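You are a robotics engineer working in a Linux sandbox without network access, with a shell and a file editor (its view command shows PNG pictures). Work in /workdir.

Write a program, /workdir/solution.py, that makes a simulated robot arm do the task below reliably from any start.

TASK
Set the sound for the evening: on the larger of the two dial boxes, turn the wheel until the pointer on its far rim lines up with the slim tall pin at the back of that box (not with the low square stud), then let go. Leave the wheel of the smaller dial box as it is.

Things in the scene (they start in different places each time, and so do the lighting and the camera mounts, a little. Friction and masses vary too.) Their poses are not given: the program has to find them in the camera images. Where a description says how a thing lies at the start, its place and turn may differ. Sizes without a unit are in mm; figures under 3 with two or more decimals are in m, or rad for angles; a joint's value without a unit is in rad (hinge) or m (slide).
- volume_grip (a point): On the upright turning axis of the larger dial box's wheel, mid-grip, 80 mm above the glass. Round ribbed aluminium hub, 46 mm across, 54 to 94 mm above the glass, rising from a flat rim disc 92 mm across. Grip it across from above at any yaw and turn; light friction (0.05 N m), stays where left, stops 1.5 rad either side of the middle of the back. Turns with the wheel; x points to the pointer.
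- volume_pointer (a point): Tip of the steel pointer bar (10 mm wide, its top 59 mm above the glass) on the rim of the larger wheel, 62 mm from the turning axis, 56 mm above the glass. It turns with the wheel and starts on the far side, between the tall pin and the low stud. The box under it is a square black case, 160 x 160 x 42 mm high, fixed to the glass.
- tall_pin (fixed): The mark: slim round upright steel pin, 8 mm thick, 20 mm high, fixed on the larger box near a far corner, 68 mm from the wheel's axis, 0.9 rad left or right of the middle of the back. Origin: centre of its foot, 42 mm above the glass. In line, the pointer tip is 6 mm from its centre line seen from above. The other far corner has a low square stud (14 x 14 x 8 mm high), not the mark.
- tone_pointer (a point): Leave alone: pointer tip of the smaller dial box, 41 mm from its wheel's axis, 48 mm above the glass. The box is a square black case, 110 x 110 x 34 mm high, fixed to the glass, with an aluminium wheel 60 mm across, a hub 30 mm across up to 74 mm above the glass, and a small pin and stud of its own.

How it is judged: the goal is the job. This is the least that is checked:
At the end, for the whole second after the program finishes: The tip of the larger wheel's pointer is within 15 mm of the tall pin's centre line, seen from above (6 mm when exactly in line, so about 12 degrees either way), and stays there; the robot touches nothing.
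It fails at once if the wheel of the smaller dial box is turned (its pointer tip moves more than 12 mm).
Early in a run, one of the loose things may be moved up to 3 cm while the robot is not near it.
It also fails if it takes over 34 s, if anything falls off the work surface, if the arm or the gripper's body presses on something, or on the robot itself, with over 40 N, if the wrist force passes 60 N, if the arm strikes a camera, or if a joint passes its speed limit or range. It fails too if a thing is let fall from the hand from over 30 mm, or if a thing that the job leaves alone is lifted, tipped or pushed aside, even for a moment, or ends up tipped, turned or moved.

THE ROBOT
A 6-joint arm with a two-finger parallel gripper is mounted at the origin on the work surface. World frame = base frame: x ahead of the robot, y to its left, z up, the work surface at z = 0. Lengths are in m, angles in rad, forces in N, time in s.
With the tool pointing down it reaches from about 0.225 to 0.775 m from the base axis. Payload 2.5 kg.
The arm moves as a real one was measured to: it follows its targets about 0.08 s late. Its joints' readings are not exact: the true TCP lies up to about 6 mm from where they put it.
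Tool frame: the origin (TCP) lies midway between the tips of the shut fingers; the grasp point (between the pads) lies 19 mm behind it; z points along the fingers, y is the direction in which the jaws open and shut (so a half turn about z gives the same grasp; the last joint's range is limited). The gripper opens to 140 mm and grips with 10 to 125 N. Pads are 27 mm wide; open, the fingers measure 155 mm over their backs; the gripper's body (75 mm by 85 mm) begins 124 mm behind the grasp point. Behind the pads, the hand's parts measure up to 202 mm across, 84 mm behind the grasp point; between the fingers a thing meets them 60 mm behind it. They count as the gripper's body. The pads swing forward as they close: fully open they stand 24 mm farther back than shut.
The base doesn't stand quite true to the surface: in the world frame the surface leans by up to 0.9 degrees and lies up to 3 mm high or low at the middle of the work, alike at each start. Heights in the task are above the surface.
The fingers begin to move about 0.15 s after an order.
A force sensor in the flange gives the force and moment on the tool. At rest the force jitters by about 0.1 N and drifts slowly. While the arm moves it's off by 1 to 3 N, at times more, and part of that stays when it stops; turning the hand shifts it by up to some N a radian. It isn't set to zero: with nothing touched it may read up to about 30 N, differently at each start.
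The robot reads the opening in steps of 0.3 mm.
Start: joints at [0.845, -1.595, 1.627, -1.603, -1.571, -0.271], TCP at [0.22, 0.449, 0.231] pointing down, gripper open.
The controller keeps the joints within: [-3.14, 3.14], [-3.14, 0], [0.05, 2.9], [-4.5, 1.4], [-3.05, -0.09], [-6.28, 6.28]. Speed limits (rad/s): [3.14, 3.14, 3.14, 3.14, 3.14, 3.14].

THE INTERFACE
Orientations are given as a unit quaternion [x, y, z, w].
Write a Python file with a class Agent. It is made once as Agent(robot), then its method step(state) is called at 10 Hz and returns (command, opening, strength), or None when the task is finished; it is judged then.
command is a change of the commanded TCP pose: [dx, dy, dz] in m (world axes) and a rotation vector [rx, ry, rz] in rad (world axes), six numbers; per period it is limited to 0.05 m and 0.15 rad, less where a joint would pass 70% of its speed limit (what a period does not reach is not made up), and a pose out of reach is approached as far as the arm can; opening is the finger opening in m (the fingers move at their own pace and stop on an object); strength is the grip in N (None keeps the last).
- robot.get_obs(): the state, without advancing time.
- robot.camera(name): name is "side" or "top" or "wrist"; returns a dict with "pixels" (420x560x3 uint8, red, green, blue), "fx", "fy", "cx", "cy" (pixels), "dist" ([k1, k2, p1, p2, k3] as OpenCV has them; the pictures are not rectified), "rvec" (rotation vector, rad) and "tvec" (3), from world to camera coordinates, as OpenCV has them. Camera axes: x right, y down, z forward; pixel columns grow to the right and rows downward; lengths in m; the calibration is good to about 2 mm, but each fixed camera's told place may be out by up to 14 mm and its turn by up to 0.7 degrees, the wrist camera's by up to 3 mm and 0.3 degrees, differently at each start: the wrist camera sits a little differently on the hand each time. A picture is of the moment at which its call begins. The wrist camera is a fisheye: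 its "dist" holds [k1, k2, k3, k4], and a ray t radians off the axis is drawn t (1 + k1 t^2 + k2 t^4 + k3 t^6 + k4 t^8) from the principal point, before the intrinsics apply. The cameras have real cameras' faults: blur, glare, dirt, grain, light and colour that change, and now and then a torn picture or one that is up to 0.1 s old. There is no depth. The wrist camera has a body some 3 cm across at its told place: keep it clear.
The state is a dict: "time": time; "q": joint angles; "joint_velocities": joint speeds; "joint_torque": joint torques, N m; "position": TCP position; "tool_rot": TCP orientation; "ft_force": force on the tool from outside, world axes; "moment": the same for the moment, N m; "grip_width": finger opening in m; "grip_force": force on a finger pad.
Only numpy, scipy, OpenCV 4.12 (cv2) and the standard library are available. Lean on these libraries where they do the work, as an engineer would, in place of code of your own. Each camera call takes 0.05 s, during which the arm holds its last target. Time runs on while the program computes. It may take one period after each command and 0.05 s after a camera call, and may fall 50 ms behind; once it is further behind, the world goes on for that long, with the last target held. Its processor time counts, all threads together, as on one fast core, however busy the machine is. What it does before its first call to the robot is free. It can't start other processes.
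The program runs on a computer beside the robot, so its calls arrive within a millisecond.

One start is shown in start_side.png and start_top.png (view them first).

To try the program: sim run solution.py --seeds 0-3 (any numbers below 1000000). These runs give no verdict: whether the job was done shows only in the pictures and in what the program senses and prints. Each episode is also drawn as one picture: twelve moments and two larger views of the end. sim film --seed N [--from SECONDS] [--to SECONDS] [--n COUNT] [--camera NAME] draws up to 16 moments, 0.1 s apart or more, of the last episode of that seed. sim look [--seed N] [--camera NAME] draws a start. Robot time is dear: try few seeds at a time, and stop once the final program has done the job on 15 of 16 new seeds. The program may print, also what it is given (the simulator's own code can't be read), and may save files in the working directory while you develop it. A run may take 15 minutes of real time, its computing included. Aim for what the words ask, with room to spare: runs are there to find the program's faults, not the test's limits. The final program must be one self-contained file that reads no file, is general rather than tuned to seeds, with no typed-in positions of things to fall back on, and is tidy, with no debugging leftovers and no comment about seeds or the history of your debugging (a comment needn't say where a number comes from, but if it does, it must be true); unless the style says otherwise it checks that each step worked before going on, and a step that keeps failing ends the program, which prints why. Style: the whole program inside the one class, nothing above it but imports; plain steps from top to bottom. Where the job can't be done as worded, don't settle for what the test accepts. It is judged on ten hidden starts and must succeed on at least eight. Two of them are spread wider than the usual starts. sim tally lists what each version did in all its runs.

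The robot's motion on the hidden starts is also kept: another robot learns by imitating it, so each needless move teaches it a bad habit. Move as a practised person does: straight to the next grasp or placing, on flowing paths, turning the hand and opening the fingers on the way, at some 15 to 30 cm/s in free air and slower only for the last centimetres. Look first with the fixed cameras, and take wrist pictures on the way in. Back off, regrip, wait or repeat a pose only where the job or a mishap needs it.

View /workdir/start_side.png

View /workdir/start_top.png

```bash
cd /workdir; ls -la; sim --help; sim run --help; sim look --help; sim film --help; python3 -c "import cv2,scipy,numpy;print(cv2.__version__)"; nproc
```

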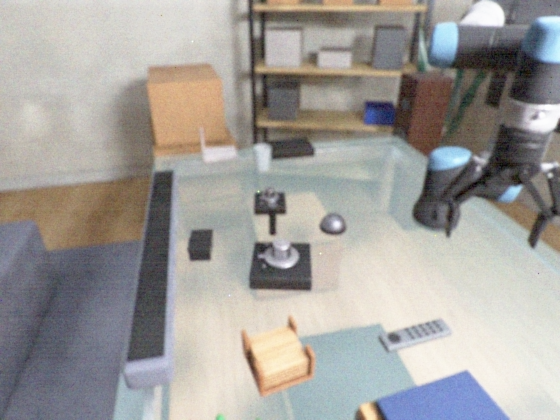

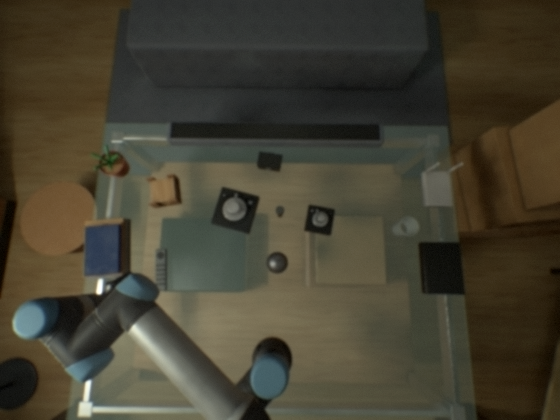

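```text
total 644
drwxr-xr-x  3 agent agent   4096 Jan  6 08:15 .
drwxr-xr-x 23 root  root    4096 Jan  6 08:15 ..
drwxr-xr-x  2 agent agent   4096 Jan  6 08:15 pics
-rw-r--r--  1 agent agent 365808 Jan  1  1970 start_side.png
-rw-r--r--  1 agent agent 277058 Jan  1  1970 start_top.png
usage: sim [-h] {run,look,film,tally} ...

positional arguments:
  {run,look,film,tally}

options:
  -h, --help            show this help message and exit
usage: sim run [-h] [--seeds SEEDS] [--film] program

positional arguments:
  program

options:
  -h, --help     show this help message and exit
  --seeds SEEDS
  --film
usage: sim look [-h] [--seed SEED] [--camera CAMERA]

options:
  -h, --help       show this help message and exit
  --seed SEED
  --camera CAMERA
usage: sim film [-h] [--seed SEED] [--from START] [--to STOP] [--n N]
                [--camera CAMERA]

options:
  -h, --help       show this help message and exit
  --seed SEED
  --from START
  --to STOP
  --n N
  --camera CAMERA
4.12.0
4
```

```bash
cd /workdir; mkdir -p d; cat > probe.py <<'E'
import numpy as np, cv2, pickle, time
class Agent:
    def __init__(s, robot): s.r=robot
    def step(s, st):
        import os
        n=len([f for f in os.listdir('/workdir/d') if f.startswith('p')])
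        c={k:[s.r.camera(k) for _ in range(2)] for k in ('top','side','wrist')}
        pickle.dump((st,c),open('/workdir/d/p%02d.pkl'%n,'wb'))
        print(st)
        for k in c: print(k,{a:b for a,b in c[k][0].items() if a!='pixels'})
        return None
E
sim run probe.py --seeds 0-1; ls d pics; for s in 2 3; do sim look --seed $s; done
```

```text
seed 0: ran (1.6 s)
  peaks (forces smoothed over 0.04 s; joint_speed as a share of its limit): {'wrist_N': 0.02, 'joint_speed': 0.0}
  printed:
    {'time': 0.0, 'q': array([ 0.84468 , -1.594512,  1.627236, -1.603488, -1.5708  , -0.271344]), 'joint_velocities': array([ 0.00036913, -0.00016133, -0.00103651, -0.00012831, -0.00083419,
           -0.00019226]), 'joint_torque': array([ 3.35723847e-01, -2.26243568e+01, -2.36643674e+01, -2.65846713e+00,
            5.58651794e-03,  1.85209800e-02]), 'position': array([0.21963645, 0.44916717, 0.23118574]), 'tool_rot': array([ 8.48309434e-01,  5.29500806e-01, -1.49844773e-05,  6.33197958e-06]), 'ft_force': array([  8.97040722,  16.8856811 , -28.26084102]), 'moment': array([ 0.4006574 , -0.51132508, -0.17782221]), 'grip_force': 0.0, 'grip_width': 0.140112}
    top {'fx': 306.32000000000005, 'fy': 306.32000000000005, 'cx': 278.45000000000005, 'cy': 210.13, 'dist': array([0., 0., 0., 0., 0.]), 'rvec': array([ 2.11253666, -2.13915608,  0.20699956]), 'tvec': array([-0.02369696,  0.5526396 ,  1.13667416])}
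    side {'fx': 380.6775, 'fy': 380.1525, 'cx': 277.79375, 'cy': 209.64, 'dist': array([-0.05533,  0.06123, -0.00026,  0.00124, -0.02078]), 'rvec': array([ 0.24752091,  2.60566504, -1.52736163]), 'tvec': array([0.53580806, 0.04433275, 1.25884542])}
    wrist {'fx': 366.8875, 'fy': 366.625, 'cx': 279.5, 'cy': 209.5, 'dist': array([-0.012,  0.   ,  0.   ,  0.   ]), 'rvec': array([-2.82686674,  0.65544655,  0.08018936]), 'tvec': array([-0.00904408,  0.45309168,  0.58401571])}
seed 1: ran (1.6 s)
  peaks (forces smoothed over 0.04 s; joint_speed as a share of its limit): {'wrist_N': 0.02, 'joint_speed': 0.0}
  printed:
    {'time': 0.0, 'q': array([ 0.844704, -1.594488,  1.6272  , -1.603512, -1.5708  , -0.271284]), 'joint_velocities': array([-0.00022117,  0.00025479, -0.00091061,  0.00019143,  0.00080842,
            0.00055257]), 'joint_torque': array([  0.34576458, -22.68507299, -23.64145101,  -2.65159095,
             0.05675184,   0.04311802]), 'position': array([0.21964076, 0.44918944, 0.23119428]), 'tool_rot': array([8.48318965e-01, 5.29485537e-01, 2.28101910e-06, 1.24224382e-06]), 'ft_force': array([  2.4163579 , -16.35103752,  -7.2942777 ]), 'moment': array([-0.16945325,  0.07426361, -0.21507472]), 'grip_force': 0.0, 'grip_width': 0.140112}
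    top {'fx': 306.32000000000005, 'fy': 306.32000000000005, 'cx': 278.45000000000005, 'cy': 210.13, 'dist': array([0., 0., 0., 0., 0.]), 'rvec': array([ 2.09502125, -2.1374466 ,  0.20490844]), 'tvec': array([0.00498312, 0.53847352, 1.15127019])}
    side {'fx': 380.6775, 'fy': 380.1525, 'cx': 277.79375, 'cy': 209.64, 'dist': array([-0.05533,  0.06123, -0.00026,  0.00124, -0.02078]), 'rvec': array([ 0.318476  ,  2.61960186, -1.53388265]), 'tvec': array([0.52867512, 0.01800683, 1.2803636 ])}
    wrist {'fx': 366.8875, 'fy': 366.625, 'cx': 279.5, 'cy': 209.5, 'dist': array([-0.012,  0.   ,  0.   ,  0.   ]), 'rvec': array([-2.82686674,  0.65544655,  0.08018936]), 'tvec': array([-0.00904909,  0.45309208,  0.58401209])}
2 run
d:
p00.pkl

pics:
picture: /workdir/pics/look_1.png
picture: /workdir/pics/look_2.png
```

```bash
cd /workdir; ls d pics; sed -i "s|n=len.*|n=int(abs(st['ft_force'][0])*1000)|; /print/d" probe.py; rm d/*; sim run probe.py --seeds 0-11 | grep -c ran; ls d
cat > v.py <<'E'
import pickle,glob,cv2,numpy as np
from scipy.spatial.transform import Rotation as R
T=[];S=[]
for f in sorted(glob.glob('d/p*.pkl')):
    st,c=pickle.load(open(f,'rb'))
    T.append(cv2.resize(c['top'][0]['pixels'][130:310,160:400,::-1],None,fx=2,fy=2,interpolation=cv2.INTER_CUBIC))
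    S.append(cv2.resize(c['side'][0]['pixels'][150:330,160:400,::-1],None,fx=2,fy=2,interpolation=cv2.INTER_CUBIC))
for n,L in(('T',T),('S',S)):
    L=(L+L)[:12]
    cv2.imwrite(n+'.png',np.vstack([np.hstack(L[i:i+4]) for i in range(0,12,4)]))
cv2.imwrite('W.png',c['wrist'][0]['pixels'][...,::-1])
for k in c:
    r=R.from_rotvec(c[k][0]['rvec']);p=-r.inv().apply(c[k][0]['tvec']);print(k,p)
t=R.from_quat(st['tool_rot']);print(t.inv().apply(p-st['position']));print((t.inv()*r.inv()).as_matrix())
E
python3 v.py
```

View /workdir/T.png

View /workdir/S.png

View /workdir/W.png

```text
d:
p00.pkl

pics:
look_1.png
look_2.png
12
p13269.pkl
p20235.pkl
p2416.pkl
p3716.pkl
p432.pkl
p4768.pkl
p5846.pkl
p673.pkl
p8047.pkl
p8667.pkl
p8762.pkl
p8970.pkl
top [ 0.33055901 -0.02155329  1.21994525]
side [0.74502851 0.95002307 0.64508615]
wrist [0.26372111 0.51797335 0.45673078]
[ 0.08117007  0.00937913 -0.2255477 ]
[[-8.61421070e-04 -9.70166637e-01 -2.42437528e-01]
 [ 9.99999572e-01 -9.17517842e-04  1.18482057e-04]
 [-3.37388096e-04 -2.42437322e-01  9.70167012e-01]]
```

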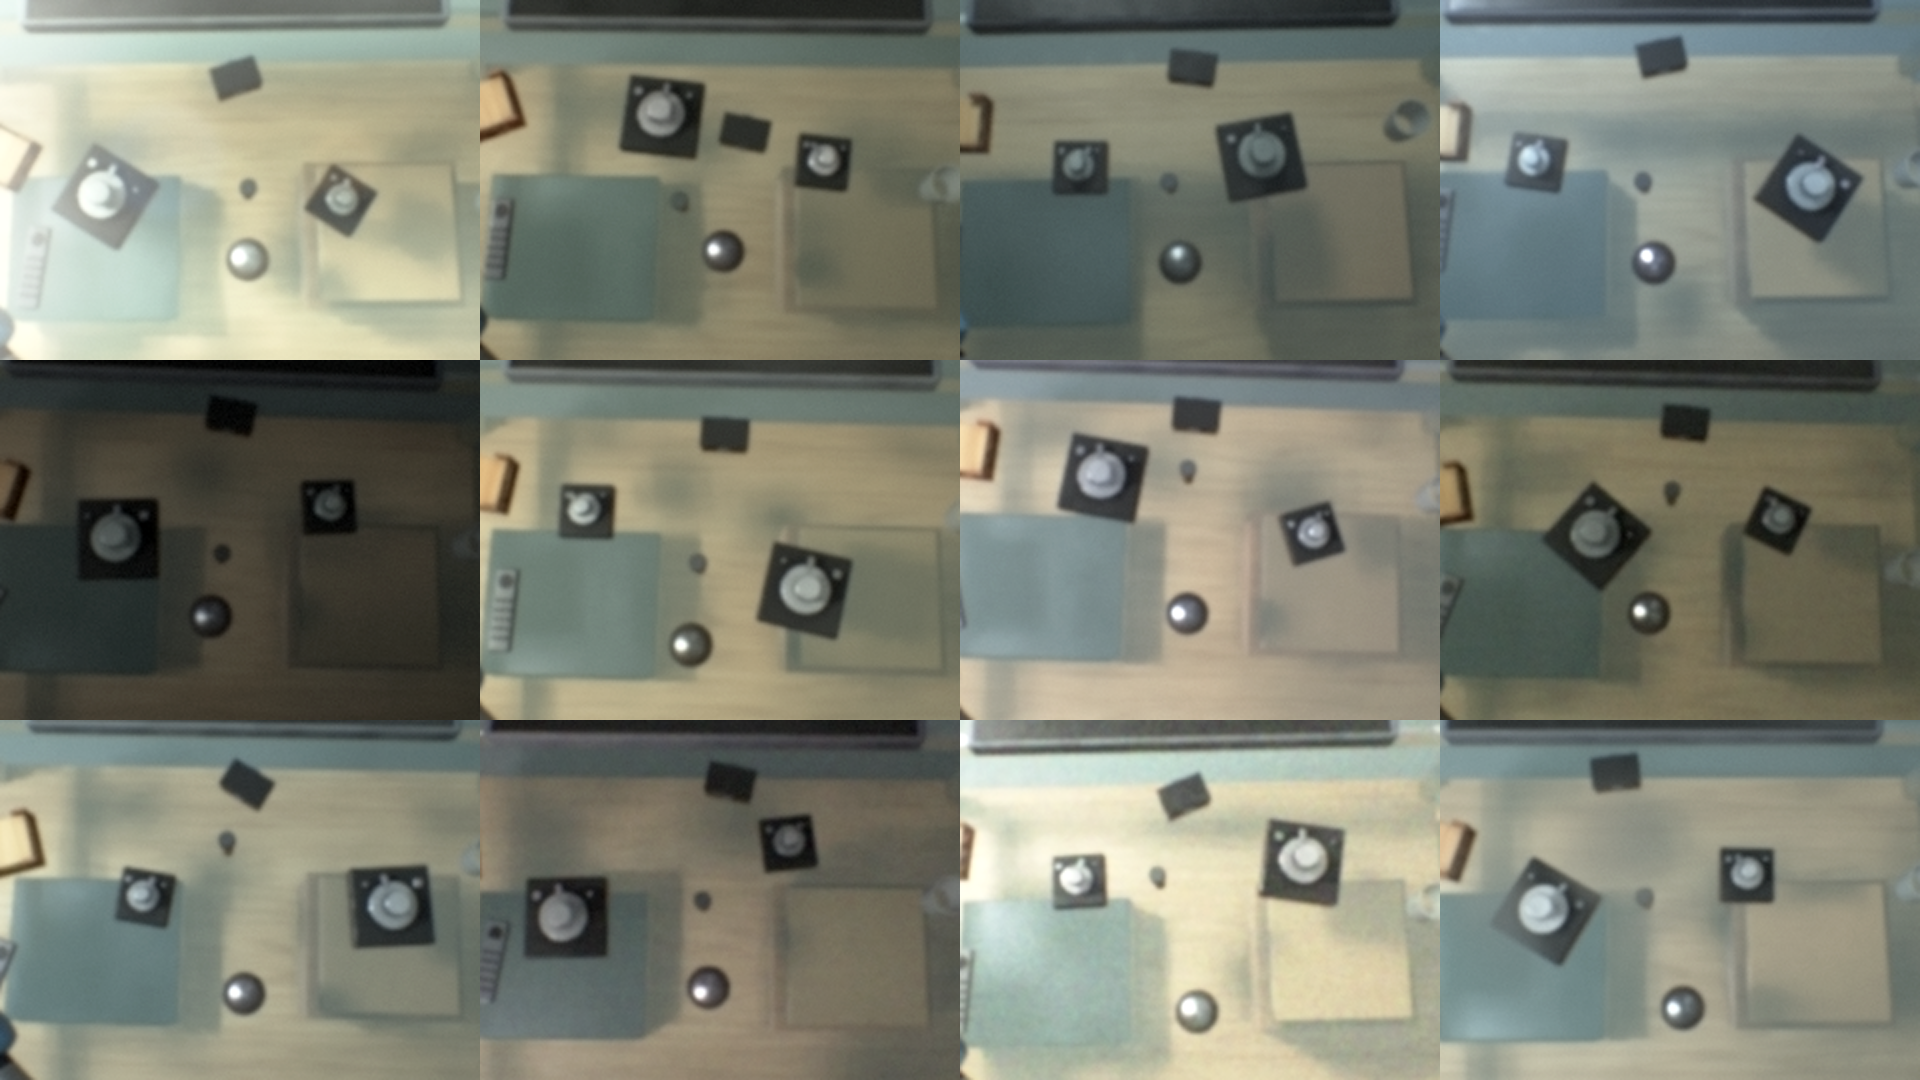

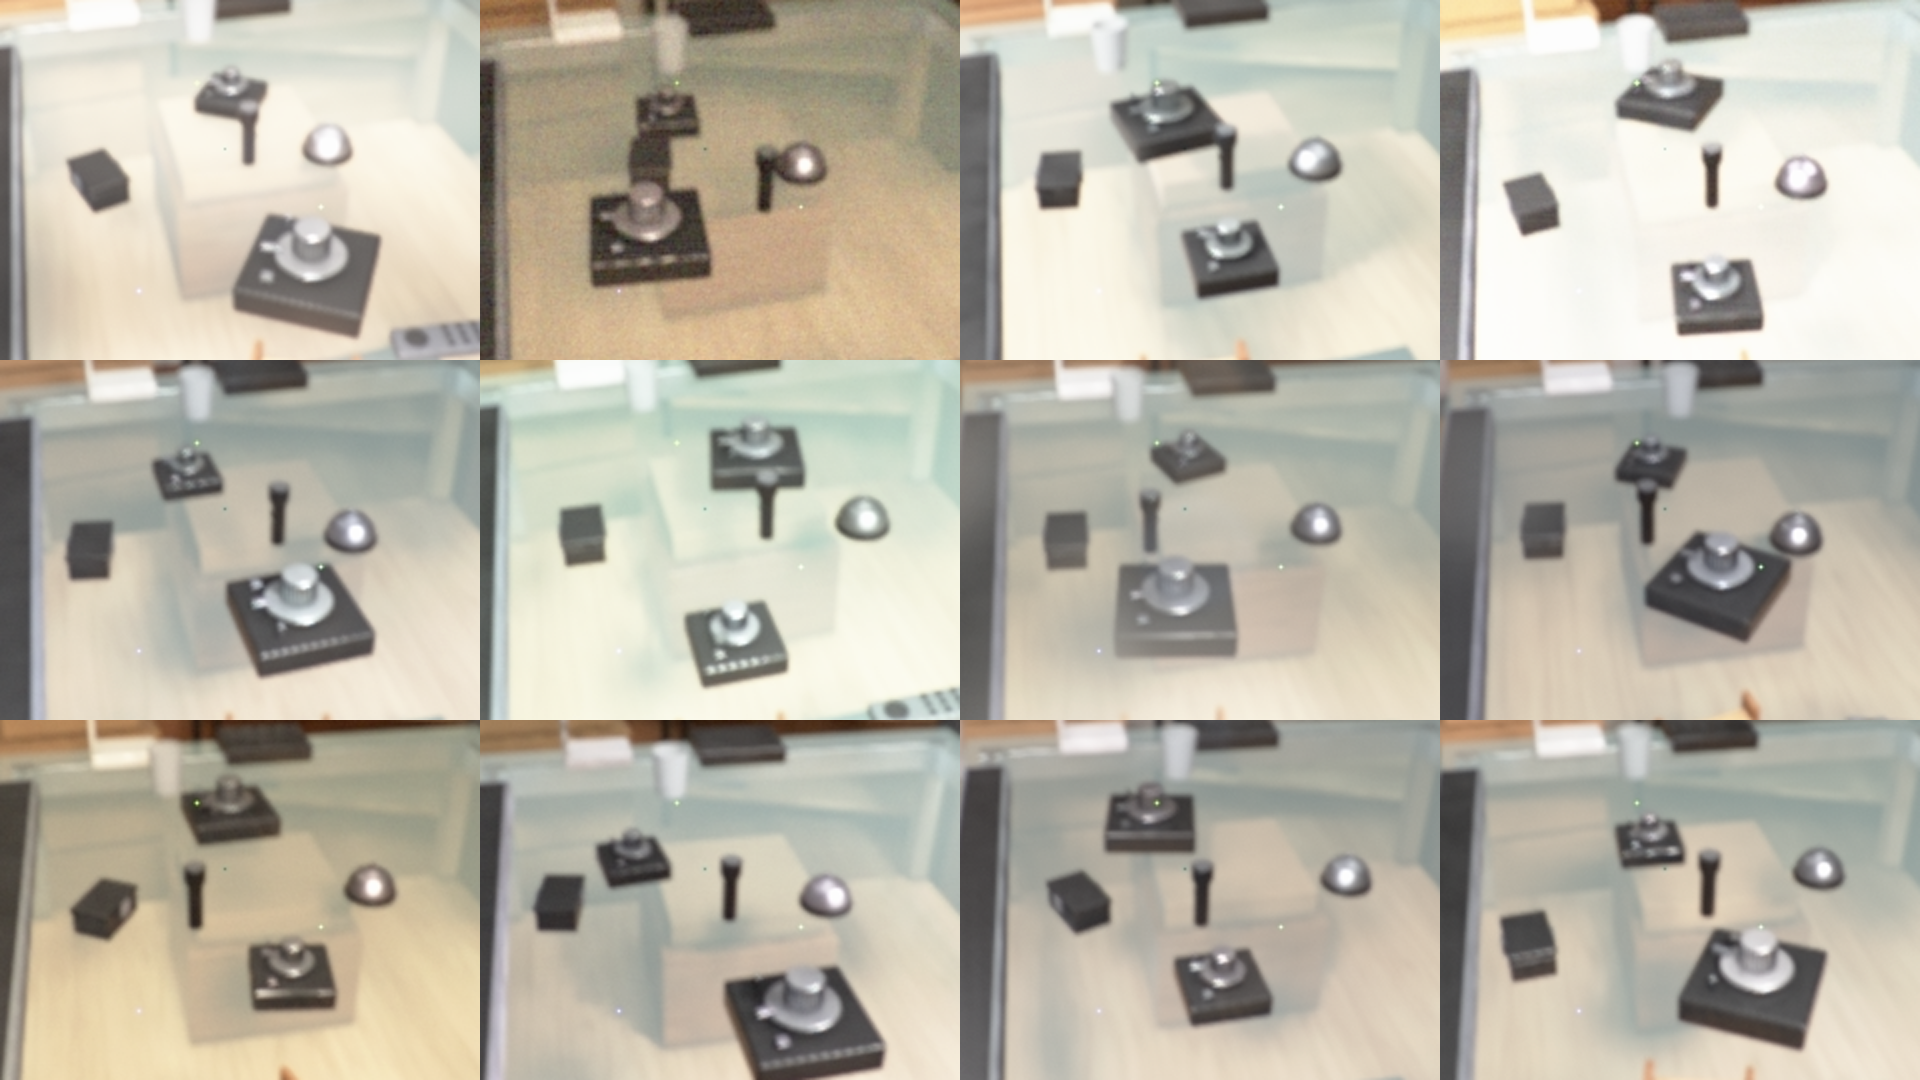

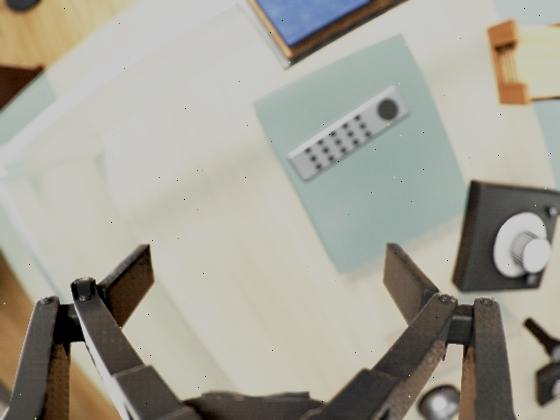

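```bash
cd /workdir; cat > probe2.py <<'E'
import numpy as np, cv2, pickle, time
from scipy.spatial.transform import Rotation as R
def coarse(cam):
    s=0.004
    xs=np.arange(0.15,0.9,s); ys=np.arange(-0.55,0.55,s)
    X,Y=np.meshgrid(xs,ys)
    P=np.stack([X,Y,np.full_like(X,0.045)],-1).reshape(-1,3)
    pc=R.from_rotvec(cam['rvec']).apply(P)+cam['tvec']
    uv=(pc[:,:2]/pc[:,2:]*[cam['fx'],cam['fy']]+[cam['cx'],cam['cy']]).reshape(*X.shape,2).astype(np.float32)
    g=np.log(cv2.cvtColor(cam['pixels'],cv2.COLOR_RGB2GRAY).astype(np.float32)+10)
    im=cv2.remap(g,uv,None,cv2.INTER_LINEAR,borderMode=cv2.BORDER_REPLICATE)
    a=np.arange(-25,26)*s; U,V=np.meshgrid(a,a)
    out=[]
    yaws=np.radians(np.arange(-45,45,6))
    for y in yaws:
        u=U*np.cos(y)+V*np.sin(y); v=-U*np.sin(y)+V*np.cos(y)
        t=((np.maximum(abs(u),abs(v))>0.08)|(np.hypot(u,v)<0.046)).astype(np.float32)
        out.append(cv2.matchTemplate(im,cv2.GaussianBlur(t,(0,0),1),cv2.TM_CCOEFF_NORMED))
    out=np.array(out); k,i,j=np.unravel_index(out.argmax(),out.shape)
    m=out.max(0); b=m[i,j]; m[max(i-20,0):i+20,max(j-20,0):j+20]=0
    return xs[j+25],ys[i+25],yaws[k],b,m.max()
class Agent:
    def __init__(s, robot): s.r=robot; s.g=s.run()
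    def step(s, st):
        s.st=st
        return next(s.g,None)
    def run(s):
        n=int(abs(s.st['ft_force'][0])*1000)
        c=coarse(s.r.camera('top')); print(c)
        p=s.st['position'].copy(); r=R.from_quat(s.st['tool_rot'])
        rg=R.from_euler('z',c[2])*R.from_euler('x',np.pi)
        rv=(rg*r.inv()).as_rotvec()
        log=[]
        g=np.array([c[0],c[1],0.19]); N=int(np.linalg.norm(g-p)/0.025)+2
        for i in range(N):
            yield np.r_[(g-p)/N,rv/N],0.085,20
            if i>=N-8 and i%2: log.append((s.r.get_obs(),s.r.camera('wrist')))
        for i in range(7):
            yield np.r_[0,0,-0.012,0,0,0],0.085,20
            if i%2: log.append((s.r.get_obs(),s.r.camera('wrist')))
        for i in range(3): yield np.zeros(6),0.085,20
        log.append((s.r.get_obs(),s.r.camera('wrist')))
        pickle.dump((c,log),open('/workdir/d/w%d.pkl'%n,'wb'))
if __name__=='__main__':
    import glob
    for f in sorted(glob.glob('d/p*.pkl')):
        st,c=pickle.load(open(f,'rb'));t=time.process_time();print(np.round(coarse(c['top'][0]),3),time.process_time()-t)
E
python3 probe2.py && sim run probe2.py --seeds 0-5
cat > v2.py <<'E'
import pickle,glob,cv2,numpy as np
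rows=[]
for f in sorted(glob.glob('d/w*.pkl')):
    c,log=pickle.load(open(f,'rb'))
    rows.append(np.hstack([log[i][1]['pixels'][...,::-1] for i in (1,3,5,-1)]))
cv2.imwrite('W.png',np.vstack(rows[:3]));cv2.imwrite('W2.png',np.vstack(rows[3:]))
E
python3 v2.py
```

View /workdir/W.png

View /workdir/W2.png

```text
[ 0.47   0.258 -0.576  0.7    0.438] 0.05060037100000003
[ 0.638  0.106 -0.157  0.884  0.404] 0.04927978700000002
[ 0.546 -0.13   0.157  0.865  0.466] 0.04822672699999997
[ 0.482 -0.286 -0.576  0.899  0.565] 0.030842914000000055
[0.506 0.194 0.052 0.845 0.475] 0.01339337500000004
[ 0.418 -0.178 -0.157  0.924  0.461] 0.014296665000000042
[ 0.61   0.162 -0.157  0.885  0.435] 0.012698384999999979
[ 0.526  0.134 -0.681  0.876  0.403] 0.013707945000000055
[ 0.486 -0.314  0.052  0.917  0.411] 0.012531893999999988
[0.474 0.262 0.052 0.85  0.378] 0.01320870399999996
[ 0.598 -0.23  -0.157  0.911  0.39 ] 0.012726424999999986
[ 0.498  0.226 -0.576  0.772  0.445] 0.013750555000000109
seed 0: ran (4.35 s)
  peaks (forces smoothed over 0.04 s; joint_speed as a share of its limit): {'wrist_N': 2.76, 'joint_speed': 0.23}
  printed:
    (np.float64(0.49800000000000033), np.float64(0.22600000000000064), np.float64(-0.5759586531581288), np.float32(0.7722653), np.float32(0.44502404))
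seed 1: ran (5.55 s)
  peaks (forces smoothed over 0.04 s; joint_speed as a share of its limit): {'wrist_N': 2.94, 'joint_speed': 0.19}
  printed:
    (np.float64(0.5460000000000004), np.float64(-0.12999999999999967), np.float64(0.15707963267948966), np.float32(0.8652342), np.float32(0.46582523))
seed 2: ran (4.65 s)
  peaks (forces smoothed over 0.04 s; joint_speed as a share of its limit): {'wrist_N': 3.18, 'joint_speed': 0.19}
  printed:
    (np.float64(0.5260000000000004), np.float64(0.13400000000000056), np.float64(-0.6806784082777885), np.float32(0.8756786), np.float32(0.4027355))
seed 3: ran (6.15 s)
  peaks (forces smoothed over 0.04 s; joint_speed as a share of its limit): {'wrist_N': 2.96, 'joint_speed': 0.22}
  printed:
    (np.float64(0.4860000000000003), np.float64(-0.31399999999999983), np.float64(0.05235987755982989), np.float32(0.91707575), np.float32(0.41145068))
seed 4: ran (5.05 s)
  peaks (forces smoothed over 0.04 s; joint_speed as a share of its limit): {'wrist_N': 3.31, 'joint_speed': 0.16}
  printed:
    (np.float64(0.6380000000000005), np.float64(0.10600000000000054), np.float64(-0.15707963267948966), np.float32(0.88429666), np.float32(0.40373108))
seed 5: ran (6.05 s)
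  peaks (forces smoothed over 0.04 s; joint_speed as a share of its limit): {'wrist_N': 3.32, 'joint_speed': 0.22}
  printed:
    (np.float64(0.4820000000000003), np.float64(-0.2859999999999998), np.float64(-0.5759586531581288), np.float32(0.89925414), np.float32(0.5649727))
seed 0 drawn, picture: /workdir/pics/film_20_0.png
seed 1 drawn, picture: /workdir/pics/film_20_1.png
seed 2 drawn, picture: /workdir/pics/film_20_2.png
seed 3 drawn, picture: /workdir/pics/film_20_3.png
seed 4 drawn, picture: /workdir/pics/film_20_4.png
seed 5 drawn, picture: /workdir/pics/film_20_5.png
6 run
```

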